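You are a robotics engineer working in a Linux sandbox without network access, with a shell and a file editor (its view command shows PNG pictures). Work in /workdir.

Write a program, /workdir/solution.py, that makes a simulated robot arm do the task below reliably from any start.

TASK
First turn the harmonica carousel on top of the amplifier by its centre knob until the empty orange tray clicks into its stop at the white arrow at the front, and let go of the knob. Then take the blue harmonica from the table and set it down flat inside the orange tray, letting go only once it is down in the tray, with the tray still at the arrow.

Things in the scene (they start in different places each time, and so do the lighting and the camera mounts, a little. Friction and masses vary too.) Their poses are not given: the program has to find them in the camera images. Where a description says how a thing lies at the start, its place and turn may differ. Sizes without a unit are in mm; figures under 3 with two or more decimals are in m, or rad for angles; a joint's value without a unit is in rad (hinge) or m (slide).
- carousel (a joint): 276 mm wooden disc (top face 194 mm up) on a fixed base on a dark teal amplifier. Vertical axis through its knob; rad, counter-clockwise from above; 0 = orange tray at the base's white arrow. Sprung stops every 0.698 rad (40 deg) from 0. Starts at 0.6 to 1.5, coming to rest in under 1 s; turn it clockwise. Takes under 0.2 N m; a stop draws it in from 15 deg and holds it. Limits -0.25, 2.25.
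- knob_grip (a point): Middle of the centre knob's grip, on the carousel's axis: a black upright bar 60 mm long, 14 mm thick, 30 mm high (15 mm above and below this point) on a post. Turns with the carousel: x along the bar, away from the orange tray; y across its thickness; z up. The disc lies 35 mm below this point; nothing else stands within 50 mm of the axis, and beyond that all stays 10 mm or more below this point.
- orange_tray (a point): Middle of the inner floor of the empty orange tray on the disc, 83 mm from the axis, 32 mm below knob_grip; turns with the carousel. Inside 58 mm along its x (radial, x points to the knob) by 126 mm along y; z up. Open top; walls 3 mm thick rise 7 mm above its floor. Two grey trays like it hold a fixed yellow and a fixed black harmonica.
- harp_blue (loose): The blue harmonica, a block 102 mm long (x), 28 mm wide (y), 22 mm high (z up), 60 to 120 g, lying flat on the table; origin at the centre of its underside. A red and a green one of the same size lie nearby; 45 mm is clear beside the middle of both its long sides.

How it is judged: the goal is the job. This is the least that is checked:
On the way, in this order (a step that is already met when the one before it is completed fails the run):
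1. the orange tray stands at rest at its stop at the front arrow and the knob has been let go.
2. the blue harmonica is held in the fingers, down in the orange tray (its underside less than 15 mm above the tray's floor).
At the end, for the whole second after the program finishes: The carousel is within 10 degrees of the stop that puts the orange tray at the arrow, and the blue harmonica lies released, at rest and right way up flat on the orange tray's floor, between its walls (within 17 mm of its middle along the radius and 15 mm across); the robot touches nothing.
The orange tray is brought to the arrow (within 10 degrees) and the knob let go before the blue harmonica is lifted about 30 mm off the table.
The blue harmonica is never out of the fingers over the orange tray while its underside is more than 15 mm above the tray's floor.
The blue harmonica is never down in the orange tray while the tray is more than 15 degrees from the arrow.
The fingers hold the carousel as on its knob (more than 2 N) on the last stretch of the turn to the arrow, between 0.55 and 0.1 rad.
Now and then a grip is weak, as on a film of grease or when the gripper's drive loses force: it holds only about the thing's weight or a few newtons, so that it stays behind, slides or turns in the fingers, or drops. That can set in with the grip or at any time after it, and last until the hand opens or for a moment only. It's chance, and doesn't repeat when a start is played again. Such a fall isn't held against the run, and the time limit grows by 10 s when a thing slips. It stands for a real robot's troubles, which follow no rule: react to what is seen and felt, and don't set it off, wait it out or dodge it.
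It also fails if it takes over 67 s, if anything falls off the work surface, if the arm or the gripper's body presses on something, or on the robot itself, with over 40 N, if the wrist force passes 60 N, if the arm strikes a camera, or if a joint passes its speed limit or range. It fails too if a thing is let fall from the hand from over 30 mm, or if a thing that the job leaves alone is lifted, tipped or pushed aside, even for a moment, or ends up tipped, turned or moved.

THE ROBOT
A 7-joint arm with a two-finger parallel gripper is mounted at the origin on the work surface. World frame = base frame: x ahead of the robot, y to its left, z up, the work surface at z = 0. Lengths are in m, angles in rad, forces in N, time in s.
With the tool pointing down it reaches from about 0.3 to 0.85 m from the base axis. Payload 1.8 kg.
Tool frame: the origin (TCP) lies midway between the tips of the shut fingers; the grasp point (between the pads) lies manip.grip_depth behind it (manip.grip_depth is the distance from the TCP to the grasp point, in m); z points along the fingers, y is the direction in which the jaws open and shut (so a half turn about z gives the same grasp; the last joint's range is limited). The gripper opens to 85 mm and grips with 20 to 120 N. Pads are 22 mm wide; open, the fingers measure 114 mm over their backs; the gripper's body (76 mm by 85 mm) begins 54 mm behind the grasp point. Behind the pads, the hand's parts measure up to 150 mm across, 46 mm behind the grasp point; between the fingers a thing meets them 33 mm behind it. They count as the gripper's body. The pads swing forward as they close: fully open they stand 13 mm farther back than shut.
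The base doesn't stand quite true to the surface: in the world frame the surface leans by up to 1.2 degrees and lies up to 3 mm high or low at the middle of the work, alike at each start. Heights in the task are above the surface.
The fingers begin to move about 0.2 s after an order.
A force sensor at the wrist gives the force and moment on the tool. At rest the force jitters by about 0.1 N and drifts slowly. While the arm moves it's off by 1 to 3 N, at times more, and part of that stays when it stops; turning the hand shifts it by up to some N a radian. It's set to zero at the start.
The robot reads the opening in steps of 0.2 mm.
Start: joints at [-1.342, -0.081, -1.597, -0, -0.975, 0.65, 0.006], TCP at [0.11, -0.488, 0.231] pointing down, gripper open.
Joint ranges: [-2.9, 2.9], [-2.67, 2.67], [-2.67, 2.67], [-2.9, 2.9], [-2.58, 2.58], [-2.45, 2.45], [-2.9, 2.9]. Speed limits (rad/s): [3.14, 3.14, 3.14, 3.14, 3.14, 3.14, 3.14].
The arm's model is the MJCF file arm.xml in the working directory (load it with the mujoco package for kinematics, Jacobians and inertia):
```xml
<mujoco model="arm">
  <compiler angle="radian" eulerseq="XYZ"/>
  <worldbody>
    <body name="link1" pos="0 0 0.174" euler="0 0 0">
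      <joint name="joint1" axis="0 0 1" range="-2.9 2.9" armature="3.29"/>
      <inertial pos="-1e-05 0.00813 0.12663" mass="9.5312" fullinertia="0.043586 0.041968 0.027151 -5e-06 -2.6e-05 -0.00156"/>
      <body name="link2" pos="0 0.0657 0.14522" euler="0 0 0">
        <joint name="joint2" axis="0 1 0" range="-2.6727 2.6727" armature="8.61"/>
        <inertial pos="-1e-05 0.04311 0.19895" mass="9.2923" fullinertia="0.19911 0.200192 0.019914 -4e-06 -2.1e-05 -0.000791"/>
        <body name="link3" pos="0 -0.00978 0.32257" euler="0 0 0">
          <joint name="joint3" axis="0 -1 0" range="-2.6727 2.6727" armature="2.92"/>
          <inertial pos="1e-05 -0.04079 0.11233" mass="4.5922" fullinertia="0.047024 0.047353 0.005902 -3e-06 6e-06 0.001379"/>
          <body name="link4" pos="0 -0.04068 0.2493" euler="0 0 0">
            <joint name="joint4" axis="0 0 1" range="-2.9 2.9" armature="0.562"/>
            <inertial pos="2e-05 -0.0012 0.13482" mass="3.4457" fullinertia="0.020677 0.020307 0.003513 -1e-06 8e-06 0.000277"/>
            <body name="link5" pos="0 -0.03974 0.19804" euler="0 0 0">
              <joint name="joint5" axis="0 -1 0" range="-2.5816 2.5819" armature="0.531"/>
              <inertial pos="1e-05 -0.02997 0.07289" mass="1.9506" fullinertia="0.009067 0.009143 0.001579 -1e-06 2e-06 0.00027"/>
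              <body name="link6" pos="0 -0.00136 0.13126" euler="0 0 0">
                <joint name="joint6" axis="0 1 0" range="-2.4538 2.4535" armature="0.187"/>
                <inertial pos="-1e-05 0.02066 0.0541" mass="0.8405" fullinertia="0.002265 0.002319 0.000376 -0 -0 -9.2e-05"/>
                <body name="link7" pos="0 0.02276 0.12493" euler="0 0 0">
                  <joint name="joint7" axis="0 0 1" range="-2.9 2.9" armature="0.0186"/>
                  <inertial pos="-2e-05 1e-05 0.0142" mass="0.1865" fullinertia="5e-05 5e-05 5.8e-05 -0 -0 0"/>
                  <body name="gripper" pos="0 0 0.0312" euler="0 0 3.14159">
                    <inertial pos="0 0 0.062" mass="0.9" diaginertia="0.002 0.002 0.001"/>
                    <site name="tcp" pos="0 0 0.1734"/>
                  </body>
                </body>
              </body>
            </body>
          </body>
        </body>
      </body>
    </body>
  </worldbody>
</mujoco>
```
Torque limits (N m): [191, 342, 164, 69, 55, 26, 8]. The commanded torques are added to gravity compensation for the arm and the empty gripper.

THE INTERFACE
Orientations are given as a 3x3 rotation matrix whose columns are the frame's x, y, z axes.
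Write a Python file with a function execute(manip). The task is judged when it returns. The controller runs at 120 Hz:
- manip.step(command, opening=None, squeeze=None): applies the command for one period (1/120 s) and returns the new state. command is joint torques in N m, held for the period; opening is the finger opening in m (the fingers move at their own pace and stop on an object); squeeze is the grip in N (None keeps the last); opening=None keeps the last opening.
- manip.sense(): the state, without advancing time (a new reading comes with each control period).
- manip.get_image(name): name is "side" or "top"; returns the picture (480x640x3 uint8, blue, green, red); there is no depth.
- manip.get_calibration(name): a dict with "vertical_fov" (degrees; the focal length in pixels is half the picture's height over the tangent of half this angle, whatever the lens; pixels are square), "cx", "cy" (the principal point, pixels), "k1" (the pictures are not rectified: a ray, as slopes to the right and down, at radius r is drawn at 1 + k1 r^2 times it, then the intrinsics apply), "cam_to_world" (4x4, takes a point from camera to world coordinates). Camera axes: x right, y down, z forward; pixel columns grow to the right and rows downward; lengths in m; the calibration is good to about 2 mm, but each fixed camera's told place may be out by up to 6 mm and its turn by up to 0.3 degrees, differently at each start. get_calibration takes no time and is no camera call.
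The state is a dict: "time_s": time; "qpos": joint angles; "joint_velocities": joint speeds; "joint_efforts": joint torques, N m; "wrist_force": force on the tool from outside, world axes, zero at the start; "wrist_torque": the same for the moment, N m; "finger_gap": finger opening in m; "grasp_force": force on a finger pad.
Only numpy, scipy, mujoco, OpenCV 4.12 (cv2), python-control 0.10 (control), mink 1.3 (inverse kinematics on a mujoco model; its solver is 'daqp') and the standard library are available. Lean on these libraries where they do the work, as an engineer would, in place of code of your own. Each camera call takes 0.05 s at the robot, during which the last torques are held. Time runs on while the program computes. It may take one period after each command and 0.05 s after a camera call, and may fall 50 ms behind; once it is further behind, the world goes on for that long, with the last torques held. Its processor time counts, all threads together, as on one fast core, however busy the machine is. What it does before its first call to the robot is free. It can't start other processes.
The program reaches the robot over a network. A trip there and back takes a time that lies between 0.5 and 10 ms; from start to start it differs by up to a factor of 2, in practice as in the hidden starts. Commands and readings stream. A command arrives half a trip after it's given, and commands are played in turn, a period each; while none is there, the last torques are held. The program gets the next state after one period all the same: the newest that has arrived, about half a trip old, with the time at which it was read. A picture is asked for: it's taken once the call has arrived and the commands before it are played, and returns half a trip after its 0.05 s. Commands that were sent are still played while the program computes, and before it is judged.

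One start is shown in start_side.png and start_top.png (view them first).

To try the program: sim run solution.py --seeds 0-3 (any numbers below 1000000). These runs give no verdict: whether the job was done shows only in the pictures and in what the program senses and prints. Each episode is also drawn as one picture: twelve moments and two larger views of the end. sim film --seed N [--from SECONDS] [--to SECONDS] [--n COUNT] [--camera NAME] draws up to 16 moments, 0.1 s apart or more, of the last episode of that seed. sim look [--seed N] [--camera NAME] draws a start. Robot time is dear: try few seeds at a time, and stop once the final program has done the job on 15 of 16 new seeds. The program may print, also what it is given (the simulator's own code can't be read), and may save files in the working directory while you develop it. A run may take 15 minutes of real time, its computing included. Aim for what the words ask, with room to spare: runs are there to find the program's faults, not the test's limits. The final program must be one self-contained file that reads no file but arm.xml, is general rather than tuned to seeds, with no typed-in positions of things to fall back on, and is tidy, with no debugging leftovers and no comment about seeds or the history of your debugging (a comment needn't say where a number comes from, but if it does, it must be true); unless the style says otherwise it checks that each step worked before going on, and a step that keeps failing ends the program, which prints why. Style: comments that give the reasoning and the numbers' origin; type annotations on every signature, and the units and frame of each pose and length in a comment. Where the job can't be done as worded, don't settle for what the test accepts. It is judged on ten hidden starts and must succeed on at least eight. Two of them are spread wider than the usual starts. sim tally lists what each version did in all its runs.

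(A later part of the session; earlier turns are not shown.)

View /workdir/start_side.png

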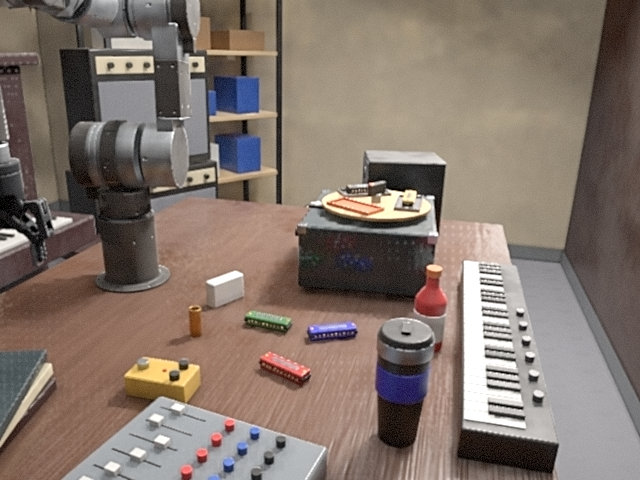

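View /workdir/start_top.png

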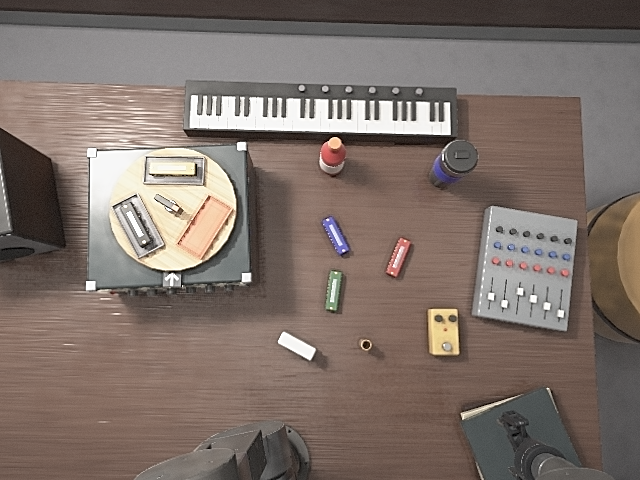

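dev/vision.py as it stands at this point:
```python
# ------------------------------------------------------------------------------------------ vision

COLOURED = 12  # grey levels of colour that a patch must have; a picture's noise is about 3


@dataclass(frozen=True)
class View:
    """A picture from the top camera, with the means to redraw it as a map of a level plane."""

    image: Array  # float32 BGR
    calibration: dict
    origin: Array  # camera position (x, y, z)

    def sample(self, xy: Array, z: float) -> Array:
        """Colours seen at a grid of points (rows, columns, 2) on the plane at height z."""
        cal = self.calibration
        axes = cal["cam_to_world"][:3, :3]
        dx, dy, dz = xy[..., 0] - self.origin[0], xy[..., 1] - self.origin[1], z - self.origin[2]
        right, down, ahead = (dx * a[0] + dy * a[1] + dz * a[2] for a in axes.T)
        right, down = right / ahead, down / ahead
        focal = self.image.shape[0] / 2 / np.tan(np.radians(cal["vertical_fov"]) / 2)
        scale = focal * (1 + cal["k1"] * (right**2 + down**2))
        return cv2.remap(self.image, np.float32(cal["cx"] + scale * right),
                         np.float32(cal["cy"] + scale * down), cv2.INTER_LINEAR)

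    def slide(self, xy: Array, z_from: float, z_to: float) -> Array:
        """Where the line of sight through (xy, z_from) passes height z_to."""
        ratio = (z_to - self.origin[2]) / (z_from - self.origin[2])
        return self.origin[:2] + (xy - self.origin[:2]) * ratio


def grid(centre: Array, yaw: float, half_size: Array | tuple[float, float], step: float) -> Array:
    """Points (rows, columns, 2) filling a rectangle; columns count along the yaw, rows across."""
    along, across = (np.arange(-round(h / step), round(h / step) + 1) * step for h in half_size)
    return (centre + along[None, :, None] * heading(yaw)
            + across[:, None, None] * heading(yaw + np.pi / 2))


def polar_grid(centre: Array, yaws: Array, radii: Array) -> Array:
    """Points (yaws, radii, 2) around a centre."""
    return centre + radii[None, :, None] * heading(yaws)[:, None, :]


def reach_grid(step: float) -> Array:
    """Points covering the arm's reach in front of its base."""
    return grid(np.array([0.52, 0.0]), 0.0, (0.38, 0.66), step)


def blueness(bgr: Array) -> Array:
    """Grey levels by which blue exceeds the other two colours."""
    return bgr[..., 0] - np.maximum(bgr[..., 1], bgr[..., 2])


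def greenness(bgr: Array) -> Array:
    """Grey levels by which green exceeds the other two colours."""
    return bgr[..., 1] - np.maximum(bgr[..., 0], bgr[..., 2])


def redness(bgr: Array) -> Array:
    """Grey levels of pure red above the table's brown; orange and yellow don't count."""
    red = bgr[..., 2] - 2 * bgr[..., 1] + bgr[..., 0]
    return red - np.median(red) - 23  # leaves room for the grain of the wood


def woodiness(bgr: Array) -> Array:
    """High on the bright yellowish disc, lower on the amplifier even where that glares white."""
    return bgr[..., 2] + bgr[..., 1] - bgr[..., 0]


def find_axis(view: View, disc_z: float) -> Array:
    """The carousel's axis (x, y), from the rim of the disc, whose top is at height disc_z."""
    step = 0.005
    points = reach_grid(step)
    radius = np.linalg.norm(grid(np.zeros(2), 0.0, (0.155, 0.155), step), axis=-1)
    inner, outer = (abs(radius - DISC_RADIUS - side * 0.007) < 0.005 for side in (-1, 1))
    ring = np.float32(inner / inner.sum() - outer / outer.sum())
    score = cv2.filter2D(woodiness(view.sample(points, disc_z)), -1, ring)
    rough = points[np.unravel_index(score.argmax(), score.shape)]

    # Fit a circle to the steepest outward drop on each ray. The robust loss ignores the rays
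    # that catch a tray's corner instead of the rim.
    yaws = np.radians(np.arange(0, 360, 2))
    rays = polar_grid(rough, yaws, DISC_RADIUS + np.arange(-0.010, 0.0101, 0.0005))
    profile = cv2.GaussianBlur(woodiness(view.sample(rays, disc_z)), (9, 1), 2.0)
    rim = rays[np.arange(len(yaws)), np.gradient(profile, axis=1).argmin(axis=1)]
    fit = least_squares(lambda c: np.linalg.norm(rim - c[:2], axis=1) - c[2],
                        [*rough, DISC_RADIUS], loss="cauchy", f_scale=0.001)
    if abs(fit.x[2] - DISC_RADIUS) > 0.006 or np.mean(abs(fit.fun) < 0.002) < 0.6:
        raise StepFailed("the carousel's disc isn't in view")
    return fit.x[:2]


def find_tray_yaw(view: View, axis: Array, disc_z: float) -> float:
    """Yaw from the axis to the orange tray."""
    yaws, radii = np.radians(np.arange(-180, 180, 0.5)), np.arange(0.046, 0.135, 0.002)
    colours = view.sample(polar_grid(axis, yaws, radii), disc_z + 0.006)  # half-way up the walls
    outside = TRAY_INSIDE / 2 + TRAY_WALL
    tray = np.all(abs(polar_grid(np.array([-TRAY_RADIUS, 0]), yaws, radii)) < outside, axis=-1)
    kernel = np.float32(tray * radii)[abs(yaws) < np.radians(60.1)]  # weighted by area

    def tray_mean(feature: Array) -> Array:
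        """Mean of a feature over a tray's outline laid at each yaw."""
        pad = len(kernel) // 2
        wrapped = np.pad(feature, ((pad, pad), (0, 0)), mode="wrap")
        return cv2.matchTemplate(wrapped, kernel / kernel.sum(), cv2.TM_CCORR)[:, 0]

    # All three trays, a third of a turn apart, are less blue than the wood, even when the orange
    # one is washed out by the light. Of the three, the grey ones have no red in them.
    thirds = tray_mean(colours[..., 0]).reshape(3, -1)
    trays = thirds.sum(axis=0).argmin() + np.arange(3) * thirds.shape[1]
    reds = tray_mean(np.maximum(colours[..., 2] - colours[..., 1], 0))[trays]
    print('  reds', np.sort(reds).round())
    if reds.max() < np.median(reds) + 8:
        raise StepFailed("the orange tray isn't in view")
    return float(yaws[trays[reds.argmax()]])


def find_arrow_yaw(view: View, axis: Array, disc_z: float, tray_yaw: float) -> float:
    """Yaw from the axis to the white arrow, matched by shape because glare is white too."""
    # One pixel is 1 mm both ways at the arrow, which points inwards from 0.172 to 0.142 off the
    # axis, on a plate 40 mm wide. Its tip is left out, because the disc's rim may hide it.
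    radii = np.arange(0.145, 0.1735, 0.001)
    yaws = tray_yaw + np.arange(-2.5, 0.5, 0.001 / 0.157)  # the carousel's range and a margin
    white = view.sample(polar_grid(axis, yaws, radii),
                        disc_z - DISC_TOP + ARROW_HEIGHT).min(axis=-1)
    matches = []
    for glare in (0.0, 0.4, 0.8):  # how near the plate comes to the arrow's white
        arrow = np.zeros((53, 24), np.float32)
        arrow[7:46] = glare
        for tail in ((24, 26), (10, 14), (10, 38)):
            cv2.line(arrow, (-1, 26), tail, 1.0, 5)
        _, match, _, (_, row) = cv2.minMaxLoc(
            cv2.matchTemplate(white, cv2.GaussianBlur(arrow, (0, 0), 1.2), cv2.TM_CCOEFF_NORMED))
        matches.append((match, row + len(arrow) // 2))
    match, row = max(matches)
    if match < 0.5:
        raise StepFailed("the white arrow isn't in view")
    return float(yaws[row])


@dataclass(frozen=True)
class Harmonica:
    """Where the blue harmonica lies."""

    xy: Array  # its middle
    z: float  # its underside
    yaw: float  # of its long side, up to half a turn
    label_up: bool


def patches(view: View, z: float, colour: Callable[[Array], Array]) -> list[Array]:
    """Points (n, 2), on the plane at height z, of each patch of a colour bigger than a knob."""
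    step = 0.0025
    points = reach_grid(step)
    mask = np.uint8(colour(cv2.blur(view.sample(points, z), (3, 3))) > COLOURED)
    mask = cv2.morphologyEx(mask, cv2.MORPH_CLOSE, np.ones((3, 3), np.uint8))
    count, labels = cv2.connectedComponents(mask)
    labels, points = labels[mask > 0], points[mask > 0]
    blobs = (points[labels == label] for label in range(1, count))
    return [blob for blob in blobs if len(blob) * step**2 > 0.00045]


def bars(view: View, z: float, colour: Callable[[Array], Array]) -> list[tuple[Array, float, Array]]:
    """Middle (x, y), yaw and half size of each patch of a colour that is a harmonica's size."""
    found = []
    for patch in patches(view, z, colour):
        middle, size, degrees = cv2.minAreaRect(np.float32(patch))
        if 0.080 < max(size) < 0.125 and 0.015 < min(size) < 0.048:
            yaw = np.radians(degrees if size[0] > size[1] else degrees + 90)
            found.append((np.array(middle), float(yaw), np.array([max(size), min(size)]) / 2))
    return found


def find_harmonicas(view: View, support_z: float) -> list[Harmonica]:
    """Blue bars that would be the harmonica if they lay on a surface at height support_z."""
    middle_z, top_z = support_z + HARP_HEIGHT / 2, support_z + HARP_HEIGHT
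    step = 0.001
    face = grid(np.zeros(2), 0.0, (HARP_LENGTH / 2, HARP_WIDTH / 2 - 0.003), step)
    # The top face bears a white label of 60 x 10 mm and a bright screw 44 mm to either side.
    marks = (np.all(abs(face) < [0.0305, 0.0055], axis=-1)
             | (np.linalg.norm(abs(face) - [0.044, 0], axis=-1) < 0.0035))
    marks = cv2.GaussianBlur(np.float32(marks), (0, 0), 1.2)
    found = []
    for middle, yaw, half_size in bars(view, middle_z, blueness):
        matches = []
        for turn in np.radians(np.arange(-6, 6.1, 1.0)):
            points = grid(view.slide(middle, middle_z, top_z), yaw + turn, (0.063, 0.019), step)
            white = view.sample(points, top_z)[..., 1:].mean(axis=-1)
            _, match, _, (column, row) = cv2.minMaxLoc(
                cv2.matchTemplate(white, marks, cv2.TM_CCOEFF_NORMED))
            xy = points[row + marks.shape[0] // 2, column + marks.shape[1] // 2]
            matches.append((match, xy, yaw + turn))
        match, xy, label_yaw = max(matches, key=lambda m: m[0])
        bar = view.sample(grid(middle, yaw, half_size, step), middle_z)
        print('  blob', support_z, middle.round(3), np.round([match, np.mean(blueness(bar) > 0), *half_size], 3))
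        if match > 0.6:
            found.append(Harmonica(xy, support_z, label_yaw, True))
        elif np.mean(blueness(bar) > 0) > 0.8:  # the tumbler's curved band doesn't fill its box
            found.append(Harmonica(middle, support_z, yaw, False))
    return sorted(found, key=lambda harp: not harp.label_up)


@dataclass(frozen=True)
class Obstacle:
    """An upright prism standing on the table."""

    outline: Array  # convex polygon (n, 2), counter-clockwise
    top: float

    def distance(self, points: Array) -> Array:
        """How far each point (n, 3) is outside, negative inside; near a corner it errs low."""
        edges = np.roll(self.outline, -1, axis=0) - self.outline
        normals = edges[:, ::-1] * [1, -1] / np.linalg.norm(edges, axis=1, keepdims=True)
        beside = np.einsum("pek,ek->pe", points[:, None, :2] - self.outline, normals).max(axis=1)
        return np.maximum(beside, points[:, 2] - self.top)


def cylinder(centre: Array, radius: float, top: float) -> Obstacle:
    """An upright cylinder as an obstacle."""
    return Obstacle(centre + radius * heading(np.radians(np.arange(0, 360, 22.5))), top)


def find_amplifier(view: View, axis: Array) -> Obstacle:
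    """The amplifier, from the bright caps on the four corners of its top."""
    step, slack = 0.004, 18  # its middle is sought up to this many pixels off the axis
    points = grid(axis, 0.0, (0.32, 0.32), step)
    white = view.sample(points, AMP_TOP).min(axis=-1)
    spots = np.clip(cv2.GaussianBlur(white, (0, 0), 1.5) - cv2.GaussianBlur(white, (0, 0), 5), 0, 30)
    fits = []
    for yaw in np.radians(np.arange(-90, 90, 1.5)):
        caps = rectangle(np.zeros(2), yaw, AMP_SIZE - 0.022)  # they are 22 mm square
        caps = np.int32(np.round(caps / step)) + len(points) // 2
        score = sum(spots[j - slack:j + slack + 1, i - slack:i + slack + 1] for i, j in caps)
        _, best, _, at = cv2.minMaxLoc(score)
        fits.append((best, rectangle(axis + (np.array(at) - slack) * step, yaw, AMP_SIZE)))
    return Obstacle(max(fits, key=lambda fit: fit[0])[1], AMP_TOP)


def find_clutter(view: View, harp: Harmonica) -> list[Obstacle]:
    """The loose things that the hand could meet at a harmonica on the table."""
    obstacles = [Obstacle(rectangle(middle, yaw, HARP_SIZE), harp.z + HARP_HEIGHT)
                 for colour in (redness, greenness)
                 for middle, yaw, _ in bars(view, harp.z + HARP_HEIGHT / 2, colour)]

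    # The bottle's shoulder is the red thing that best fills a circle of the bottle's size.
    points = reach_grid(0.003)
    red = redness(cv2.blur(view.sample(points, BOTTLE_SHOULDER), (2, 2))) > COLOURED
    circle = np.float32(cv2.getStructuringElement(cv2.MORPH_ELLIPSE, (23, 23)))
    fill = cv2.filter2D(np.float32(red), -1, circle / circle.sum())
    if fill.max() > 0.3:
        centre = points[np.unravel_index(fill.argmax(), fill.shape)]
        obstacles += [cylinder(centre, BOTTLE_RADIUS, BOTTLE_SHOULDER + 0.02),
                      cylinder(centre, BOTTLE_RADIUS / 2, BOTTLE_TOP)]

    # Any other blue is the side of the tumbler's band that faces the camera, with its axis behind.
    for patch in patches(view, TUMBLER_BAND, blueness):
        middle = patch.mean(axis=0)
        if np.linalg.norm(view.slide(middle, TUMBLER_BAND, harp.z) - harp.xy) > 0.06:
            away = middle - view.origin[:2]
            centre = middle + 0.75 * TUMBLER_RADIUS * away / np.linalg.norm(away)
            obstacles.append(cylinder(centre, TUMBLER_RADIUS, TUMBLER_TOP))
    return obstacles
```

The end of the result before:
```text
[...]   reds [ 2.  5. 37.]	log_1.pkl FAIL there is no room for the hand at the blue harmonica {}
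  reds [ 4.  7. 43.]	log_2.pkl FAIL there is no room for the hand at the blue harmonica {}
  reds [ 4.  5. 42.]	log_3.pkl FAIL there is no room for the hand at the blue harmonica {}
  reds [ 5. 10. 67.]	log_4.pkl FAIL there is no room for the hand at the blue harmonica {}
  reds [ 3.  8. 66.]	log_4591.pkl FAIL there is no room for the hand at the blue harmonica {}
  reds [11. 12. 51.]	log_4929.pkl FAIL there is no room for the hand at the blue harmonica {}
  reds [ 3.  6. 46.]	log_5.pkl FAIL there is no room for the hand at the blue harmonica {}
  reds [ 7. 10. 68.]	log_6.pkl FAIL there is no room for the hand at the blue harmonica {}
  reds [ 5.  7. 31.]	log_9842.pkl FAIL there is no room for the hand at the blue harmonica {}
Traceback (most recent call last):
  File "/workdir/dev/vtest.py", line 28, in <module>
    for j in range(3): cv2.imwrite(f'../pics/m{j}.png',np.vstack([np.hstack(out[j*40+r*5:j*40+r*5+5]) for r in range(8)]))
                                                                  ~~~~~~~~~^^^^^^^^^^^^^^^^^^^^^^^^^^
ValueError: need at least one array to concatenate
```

```bash
cd /workdir/dev; sed -i 's/red = bgr\[..., 2\] - 2 \* bgr\[..., 1\] + bgr\[..., 0\]/red = bgr[..., 2] - bgr[..., 1] - abs(bgr[..., 1] - bgr[..., 0])/' vision.py; python vtest.py | grep -v -e blob -e reds | cut -c1-150
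```

View /workdir/pics/m0.png

```text
c0 [0.593 0.221] 59.7 1 True (0, 0) [30, 30] 6 [ 25.  27.  66. 193.]
c1 [0.564 0.261] 78.6 1 True (0, 0) [33, 33] 6 [ 19.  25.  55. 179.]
c2 [0.542 0.191] 79.4 1 True (0, 0) [69, 69] 6 [ 18.  26.  55. 177.]
c3 [0.582 0.235] 40.0 1 True (0, 0) [47, 47] 8 [ 21.  26.  52. 190.]
c4 [0.566 0.215] 39.6 1 True (0, 0) [25, 25] 6 [ 18.  27.  53. 185.]
c5 [0.591 0.207] 78.6 1 True (0, 0) [29, 29] 6 [ 20.  27.  54. 184.]
c6 [0.574 0.211] 79.4 1 True (0, 0) [40, 40] 6 [ 24.  27.  60. 200.]
c7 [0.576 0.269] 80.1 1 True (0, 0) [66, 66] 6 [ 19.  27.  60. 193.]
c8 [0.565 0.25 ] 39.2 1 True (0, 0) [25, 25] 6 [ 18.  27.  55. 183.]
c9 [0.598 0.23 ] 40.3 1 True (0, 0) [25, 25] 6 [ 20.  26.  54. 187.]
c10 [0.593 0.17 ] 40.3 1 True (0, 0) [72, 72] 6 [ 20.  26.  54. 181.]
c11 [0.544 0.24 ] 81.2 1 True (0, 0) [35, 35] 6 [ 19.  26.  54. 180.]
100 [0.586 0.245] 80.8 1 True (0, 0) [48, 48] 6 [ 23.  26.  58. 180.]
101 [0.616 0.222] 80.1 1 True (0, 0) [48, 48] 6 [ 18.  25.  53. 183.]
102 [0.538 0.233] 79.4 1 True (0, 0) [25, 25] 4 [ 21.  26.  51. 166.]
103 [0.583 0.19 ] 81.6 1 True (0, 0) [25, 25] 6 [ 19.  26.  54. 183.]
104 [0.597 0.261] 82.3 1 True (0, 0) [104, 104] 6 [ 21.  26.  54. 186.]
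105 [0.585 0.232] 83.4 1 True (0, 0) [50, 50] 6 [ 17.  26.  52. 180.]
106 [0.594 0.154] 38.5 1 True (0, 0) [64, 64] 6 [ 24.  26.  59. 182.]
107 [0.591 0.205] 37.8 1 True (0, 0) [25, 25] 6 [ 21.  27.  54. 188.]
108 [0.576 0.196] 35.9 1 True (0, 0) [54, 54] 10 [ 20.  29.  57. 217.]
109 [0.586 0.241] 60.4 1 True (0, 0) [49, 49] 6 [ 21.  32.  55. 187.]
110 [0.583 0.226] 38.9 1 True (0, 0) [26, 26] 6 [ 19.  28.  55. 200.]
111 [0.54  0.174] 39.2 1 True (0, 0) [50, 50] 6 [ 20.  28.  54. 189.]
112 [0.559 0.248] 38.9 1 True (0, 0) [42, 42] 6 [ 21.  27.  60. 186.]
113 [0.535 0.199] 38.9 1 True (0, 0) [41, 41] 6 [ 22.  26.  54. 190.]
114 [0.603 0.199] 78.6 1 True (0, 0) [41, 41] 6 [ 21.  29.  60. 181.]
115 [0.597 0.212] 38.9 1 True (0, 0) [97, 97] 6 [ 19.  27.  56. 193.]
116 [0.55 0.27] 38.5 1 True (0, 0) [41, 41] 6 [ 22.  27.  55. 199.]
117 [0.576 0.171] 41.4 1 True (0, 0) [58, 58] 6 [ 20.  28.  54. 188.]
118 [0.597 0.207] 37.8 1 True (0, 0) [30, 30] 6 [ 23.  26.  62. 190.]
119 [0.596 0.194] 80.5 1 True (0, 0) [19, 19] 6 [ 19.  26.  55. 182.]
120 [0.585 0.194] 80.5 1 True (-0.008, -0.45) [-17, 17] 7 [ 19.  25.  54. 180.]
121 [0.557 0.229] 39.2 1 True (0, 0) [26, 26] 6 [ 19.  26.  52. 180.]
122 [0.598 0.182] 79.4 1 True (0, 0) [96, 96] 6 [ 21.  26.  54. 186.]
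123 [0.582 0.204] 80.8 1 True (0, 0) [101, 101] 6 [ 18.  26.  50. 179.]
124 [0.581 0.256] 36.3 1 True (0, 0) [73, 73] 6 [ 21.  25.  58. 180.]
125 [0.597 0.229] 38.5 1 True (0, 0) [59, 59] 6 [ 18.  26.  52. 182.]
126 [0.555 0.232] 56.4 1 True (0, 0) [48, 48] 6 [ 19.  26.  53. 155.]
127 [0.531 0.212] 38.5 1 True (0, 0) [44, 44] 6 [ 22.  26.  54. 155.]
128 [0.592 0.228] 60.8 1 True (0, 0) [48, 48] 6 [ 15.  19.  42. 142.]
129 [0.54  0.196] 80.8 1 True (0, 0) [29, 29] 6 [ 17.  19.  40. 129.]
130 [0.557 0.189] 83.8 1 True (0, 0) [48, 48] 6 [ 17.  20.  40. 201.]
131 [0.599 0.238] 83.8 1 True (0, 0) [130, 130] 6 [ 21.  28.  58. 213.]
132 [0.524 0.246] 80.8 1 True (0, 0) [48, 48] 6 [ 22.  30.  59. 207.]
133 [0.575 0.183] 84.1 1 True (0, 0) [141, 141] 6 [ 26.  29.  66. 200.]
134 [0.591 0.25 ] 37.8 1 True (0, 0) [56, 56] 6 [ 20.  29.  59. 205.]
135 [0.562 0.191] 80.5 1 True (0, 0) [54, 54] 8 [ 21.  28.  59. 210.]
136 [0.566 0.192] 40.0 1 True (0, 0) [68, 68] 5 [ 22.  29.  57. 197.]
137 [0.601 0.186] 40.3 1 True (-0.012, 0) [9, 17] 6 [ 23.  28.  59. 210.]
138 [0.572 0.264] 40.0 1 True (0, 0) [40, 40] 6 [ 20.  29.  59. 198.]
139 [0.567 0.194] 80.5 1 True (0, 0) [50, 50] 6 [ 21.  29.  58. 207.]
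140 [0.583 0.251] 39.6 1 True (0, 0.35) [11, 15] 6 [ 23.  28.  60. 212.]
141 [0.577 0.244] 60.0 1 True (0, 0) [63, 63] 6 [ 21.  30.  60. 206.]
142 [0.546 0.22 ] 38.5 1 True (0, 0) [16, 16] 6 [ 26.  30.  69. 205.]
143 [0.565 0.27 ] 35.6 1 True (0, 0) [114, 114] 6 [ 22.  29.  61. 217.]
144 [0.559 0.172] 41.4 1 True (0, 0) [60, 60] 5 [ 24.  30.  61. 200.]
145 [0.56  0.211] 39.2 1 True (0, 0) [25, 25] 6 [ 20.  30.  61. 208.]
146 [0.583 0.203] 39.2 1 True (0, 0) [25, 25] 6 [ 24.  30.  61. 212.]
147 [0.585 0.216] 35.6 1 True (0, 0) [48, 48] 6 [ 24.  30.  59. 208.]
148 [0.546 0.248] 82.7 1 True (0, 0) [25, 25] 6 [ 24.  29.  68. 203.]
149 [0.55  0.168] 81.9 1 True (0, 0) [94, 94] 6 [ 22.  29.  60. 184.]
150 [0.553 0.27 ] 37.8 1 True (0, 0) [67, 67] 6 [ 17.  25.  49. 120.]
151 [0.572 0.199] 37.0 1 True (0, 0) [82, 82] 6 [ 14.  18.  36. 124.]
152 [0.557 0.206] 38.9 1 True (0, 0.2) [10, 12] 6 [ 13.  18.  37. 129.]
153 [0.59  0.249] 80.1 1 True (0, 0) [48, 48] 6 [ 14.  18.  39. 124.]
154 [0.567 0.217] 79.0 1 True (0, 0) [68, 68] 6 [ 14.  20.  49. 143.]
155 [0.538 0.278] 38.1 1 True (0, 0) [30, 30] 6 [ 20.  22.  46. 151.]
156 [0.532 0.172] 40.7 1 True (0, 0) [72, 72] 6 [ 14.  22.  49. 120.]
157 [0.554 0.282] 80.1 1 True (0, -0.2) [6, 16] 6 [ 13.  18.  37. 143.]
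158 [0.587 0.276] 40.7 1 True (0, 0) [58, 58] 6 [ 17.  20.  43. 161.]
159 [0.573 0.199] 42.2 1 True (0, 0) [32, 32] 6 [ 19.  22.  42. 124.]
160 [0.587 0.22 ] 38.1 1 True (0, 0) [37, 37] 5 [ 14.  18.  46. 134.]
161 [0.545 0.213] 35.6 1 True (0, 0) [19, 19] 6 [ 14.  18.  38. 124.]
162 [0.549 0.191] 84.5 1 True (0, 0) [66, 66] 6 [ 15.  18.  37. 122.]
163 [0.596 0.169] 57.8 1 True (-0.016, -0.55) [3, 12] 6 [ 14.  18.  40. 130.]
164 [0.556 0.22 ] 39.2 1 True (0, 0) [54, 54] 5 [ 13.  18.  37. 132.]
165 [0.589 0.211] 79.4 1 True (0, 0) [15, 15] 6 [ 12.  18.  42. 132.]
166 [0.583 0.214] 38.5 1 True (0, 0) [81, 81] 6 [ 15.  19.  44. 129.]
167 [0.528 0.211] 81.2 1 True (0, 0) [82, 82] 6 [ 15.  19.  42. 130.]
168 [0.539 0.178] 40.3 1 True (0, 0) [48, 48] 5 [ 16.  18.  38. 117.]
169 [0.556 0.222] 83.8 1 True (0, 0) [25, 25] 6 [ 15.  19.  39. 127.]
170 [0.564 0.272] 81.9 1 True (0, 0) [41, 41] 6 [ 13.  18.  41. 130.]
171 [0.562 0.255] 80.1 1 True (-0.008, -0.45) [7, 17] 6 [ 15.  19.  38. 128.]
172 [0.537 0.228] 40.3 1 True (0, 0) [50, 50] 6 [ 14.  18.  45. 126.]
173 [0.534 0.24 ] 78.6 1 True (0, 0) [48, 48] 4 [ 12.  19.  39. 127.]
174 [0.571 0.234] 80.8 1 True (0, 0) [62, 62] 6 [ 15.  19.  39. 127.]
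175 [0.577 0.205] 38.9 1 True (0, 0) [38, 38] 6 [ 17.  20.  38. 140.]
176 [0.602 0.199] 37.8 1 True (0, 0) [12, 12] 6 [ 17.  21.  39. 132.]
177 [0.572 0.164] 41.4 1 True (0, 0) [46, 46] 6 [ 15.  18.  36. 126.]
178 [0.577 0.199] 38.5 1 True (0, 0) [64, 64] 6 [ 15.  18.  43. 126.]
179 [0.581 0.231] 35.9 1 True (0, 0) [44, 44] 6 [ 14.  18.  42. 156.]
log_0.pkl [0.564 0.261] 78.6 1 True (0, 0) [33, 33] 6 [ 14.  20.  49. 165.]
log_1.pkl [0.582 0.235] 40.0 1 True (0, 0) [47, 47] 8 [ 23.  26.  42. 161.]
log_2.pkl [0.566 0.215] 39.6 1 True (0, 0) [25, 25] 6 [ 16.  17.  52. 195.]
log_3.pkl [0.542 0.191] 79.4 1 True (0, 0) [69, 69] 6 [ 21.  25.  48. 162.]
log_4.pkl [0.591 0.207] 80.1 1 True (0, 0) [30, 30] 6 [ 21.  25.  62. 185.]
log_4591.pkl [0.565 0.251] 38.5 1 True (0, 0) [25, 25] 6 [ 16.  17.  37. 127.]
log_4929.pkl [0.593 0.17 ] 41.8 1 True (0, 0) [72, 72] 6 [ 13.  18.  38. 172.]
log_5.pkl [0.576 0.269] 80.1 1 True (0, 0) [66, 66] 6 [ 20.  25.  53. 194.]
log_6.pkl [0.574 0.211] 79.0 1 True (0, 0) [39, 39] 6 [ 19.  19.  54. 164.]
log_9842.pkl [0.598 0.23 ] 40.3 1 True (0, 0) [25, 25] 6 [ 19.  23.  43. 170.]
```

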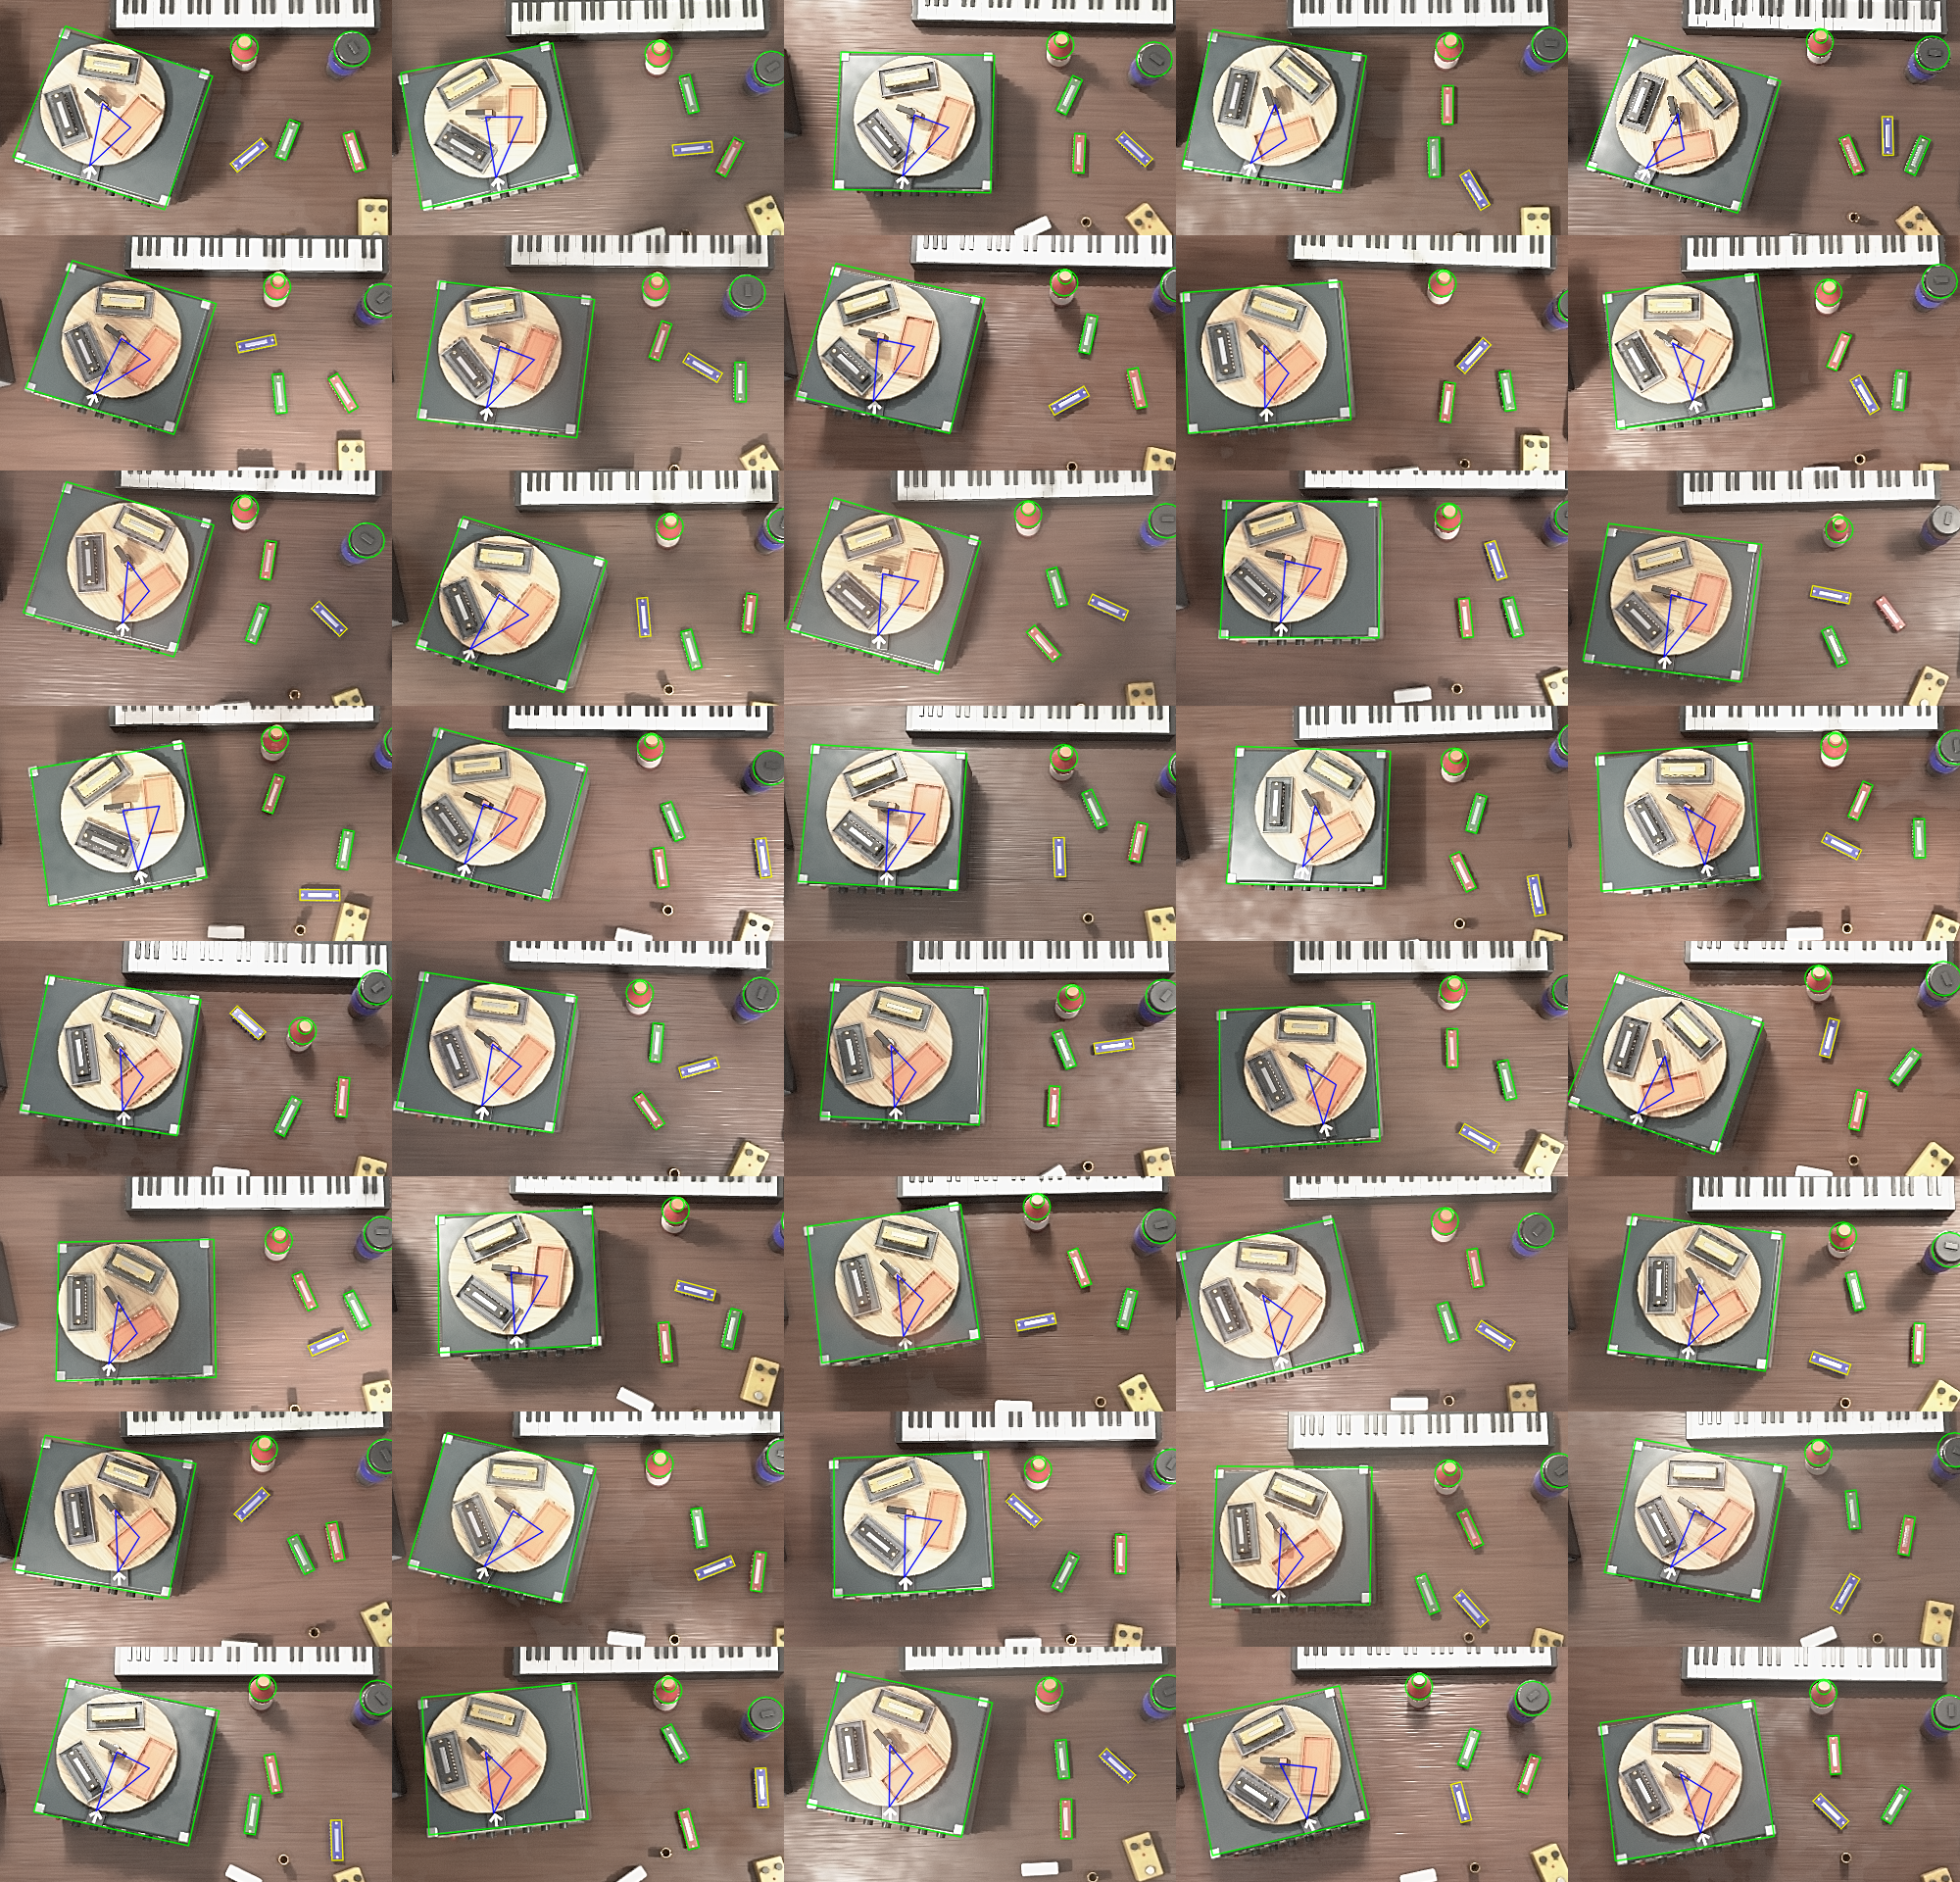

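```bash
cd /workdir/dev; cat > kin.py <<'E'
exec(open('fake.py').read())
from multiprocessing import Pool
def go(k):
    r=np.random.default_rng(k); xy=np.array([r.uniform(.33,.74),r.uniform(-.42,-.05)]); here=np.arctan2(xy[1],xy[0]); yaw=here+r.uniform(-2.3,2.3); lean=r.choice([0,.45,-.45,.65,-.65])
    py=min([b for b in 1.57+np.pi*np.arange(-2,2) if abs(.45-b)<2.3],key=lambda b:abs(b-yaw))
    fk=Fake(1,10,1,k); A=Arm(fk); L=[]; tr=A.track
    def track(t): tr(t); L.append(np.r_[fk.d.qpos[:7],fk.d.qvel[:7],np.linalg.norm((A.pose()-A.target)[:3])])
    A.track=track
    A.move_to_height(.285); h=A.target.copy(); A.swing(np.r_[xy,.285,yaw,lean]); A.move_to_height(.005); A.wait(.5); e=L[-1][-1]; A.move_to_height(.285); A.swing(np.r_[.48,.22,.285,py,lean]); A.move_to_height(.2); A.move_to_height(.285);A.swing(h)
    L=np.array(L); return np.r_[xy,yaw,lean].round(2),abs(L[:,:7]).max(0).round(2),abs(L[:,7:14]).max().round(2),(L[:,14].max()*1e3).round(1),round(e*1e3,1)
for r in Pool(4).map(go,range(32)): print(*r)
E
OMP_NUM_THREADS=1 python kin.py
```

```bash
cd /workdir/dev; cat head.py vision.py arm.py job.py logger.py > ../try.py; cd ..; sim run try.py --seeds 120,163 | grep -v -e blob -e reds
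```

```text
[ 0.59 -0.32 -2.61  0.  ] [1.34 0.58 1.6  0.   1.   0.95 2.12] 1.9 4.2 2.3
[ 0.54 -0.07 -1.76 -0.65] [1.34 0.53 1.68 0.58 1.   1.08 2.32] 2.56 17.4 1.5
[ 0.44 -0.31  0.83 -0.45] [1.34 0.3  1.74 0.46 1.   0.77 1.97] 2.52 5.6 1.9
[ 0.37 -0.33  0.65 -0.65] [1.34 0.34 1.84 0.65 1.06 0.74 2.17] 2.61 15.6 1.7
[ 0.72 -0.23  1.88 -0.65] [1.34 1.42 1.8  0.66 1.02 2.22 2.34] 3.74 47.3 2.3
[ 0.66 -0.12 -0.11  0.65] [1.34 1.34 1.8  0.65 1.01 2.31 1.5 ] 1.88 49.0 5.8
[ 0.55 -0.29 -1.09  0.65] [1.34 1.05 1.8  0.65 1.01 1.66 1.5 ] 1.55 5.3 1.7
[ 0.59 -0.09  1.12 -0.65] [1.34 0.45 1.8  0.68 1.01 0.74 2.01] 2.31 4.9 1.3
[ 0.46 -0.05 -0.95  0.65] [1.34 0.6  1.8  0.65 1.03 1.14 1.5 ] 1.31 5.2 2.2
[ 0.69 -0.31  0.05  0.65] [1.34 1.51 1.6  0.51 1.   2.3  0.9 ] 4.04 264.7 176.2
[ 0.72 -0.34  1.07 -0.45] [1.34 1.01 1.74 0.46 1.   1.3  1.8 ] 2.3 10.7 2.6
[ 0.38 -0.24 -0.08  0.65] [1.34 0.64 1.8  0.65 1.04 1.31 1.5 ] 1.54 5.2 2.2
[ 0.43 -0.07 -1.59  0.  ] [1.34 0.26 2.03 0.   1.08 0.76 2.01] 1.69 5.3 1.3
[ 0.68 -0.1   1.28 -0.65] [1.34 0.75 1.8  0.65 1.01 0.96 1.99] 2.4 7.0 1.1
[ 0.67 -0.29  0.53  0.45] [1.34 1.08 1.6  0.36 1.   1.63 0.94] 1.71 8.8 2.6
[ 0.61 -0.12 -0.91  0.45] [1.34 0.83 1.74 0.45 1.   1.35 1.67] 1.43 5.3 2.3
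[ 0.56 -0.26 -2.3  -0.45] [1.34 0.66 1.6  0.4  1.   1.05 2.26] 2.33 4.2 2.0
[ 0.68 -0.36 -0.22  0.65] [1.34 1.5  1.8  0.65 1.01 2.34 1.5 ] 3.3 266.6 186.9
[ 0.49 -0.15 -1.31  0.45] [1.34 0.49 1.74 0.45 1.   1.02 1.67] 1.35 4.3 1.9
[ 0.5  -0.08 -1.19 -0.65] [1.34 0.4  2.08 0.76 1.03 1.08 2.32] 2.29 5.0 1.7
[ 0.44 -0.25 -2.25  0.45] [1.34 0.22 1.83 0.47 1.01 0.88 1.67] 1.56 3.7 1.7
[ 0.65 -0.2   0.67  0.45] [1.34 0.92 1.6  0.36 1.   1.38 0.94] 1.7 6.2 2.6
[ 0.48 -0.35 -2.52  0.45] [1.34 0.36 1.74 0.49 1.   0.92 1.67] 1.61 3.4 2.0
[ 0.61 -0.18 -2.    0.65] [1.34 0.64 1.8  0.65 1.01 1.08 1.5 ] 1.59 5.7 1.4
[ 0.47 -0.27 -0.18  0.  ] [1.34 0.23 1.74 0.   1.   0.77 2.01] 1.9 5.4 1.8
[ 0.4  -0.42 -2.12 -0.45] [1.34 0.35 1.71 0.49 1.   0.97 2.26] 2.53 3.8 2.4
[ 0.53 -0.33 -2.55  0.45] [1.34 0.41 1.74 0.5  1.   0.94 1.71] 1.63 3.6 2.1
[ 0.62 -0.3  -2.2  -0.45] [1.34 0.79 1.6  0.43 1.   1.12 2.26] 2.32 6.5 3.1
[ 0.68 -0.09  1.09  0.65] [1.34 0.99 1.6  0.57 1.   1.37 1.08] 1.82 5.9 1.6
[ 0.35 -0.23 -0.5   0.65] [1.34 0.6  1.8  0.65 1.08 1.24 1.5 ] 1.4 4.9 1.9
[ 0.43 -0.26 -2.42  0.65] [1.34 0.24 1.9  0.67 1.05 0.94 1.5 ] 1.47 3.1 1.7
[ 0.7  -0.39  0.28  0.  ] [1.34 0.96 1.6  0.   1.   1.35 1.13] 1.4 6.6 2.4
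```

```text
seed 120: ran (33.34 s, 0.07 s of it while the program computed)
  peaks (forces smoothed over 0.04 s; joint_speed as a share of its limit): {'wrist_N': 22.95, 'joint_speed': 0.49}
  printed:
      grasp Harmonica(xy=array([ 0.63460581, -0.08225243]), z=0.0, yaw=np.float64(0.8176447831405638), label_up=True) -0.008 -0.45
      excess -0.0006 height 0.0079
      in tray [-0.0027  0.0017] 1.0 angle -0.9
    Done: the blue harmonica lies in the orange tray, at the arrow.
    log 9407
seed 163: ran (45.99 s, 0.16 s of it while the program computed)
  peaks (forces smoothed over 0.04 s; joint_speed as a share of its limit): {'wrist_N': 19.82, 'joint_speed': 0.44}
  printed:
      grasp Harmonica(xy=array([ 0.60456698, -0.11577692]), z=0.0, yaw=np.float64(1.9513024583378291), label_up=True) -0.024 0
    26.2 s, laying the harmonica in the tray: the grip is only 17 N.
      grasp Harmonica(xy=array([ 0.60932746, -0.11714145]), z=np.float64(-0.003225190753481939), yaw=np.float64(1.9451296171156753), label_up=True) 0.016 0.55
      excess -0.0012 height 0.0094
      in tray [-0.0017 -0.0011] 2.5 angle -0.2
    Done: the blue harmonica lies in the orange tray, at the arrow.
    log 5611
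seed 120 drawn, picture: /workdir/pics/film_25_120.png
seed 163 drawn, picture: /workdir/pics/film_25_163.png
2 run
```

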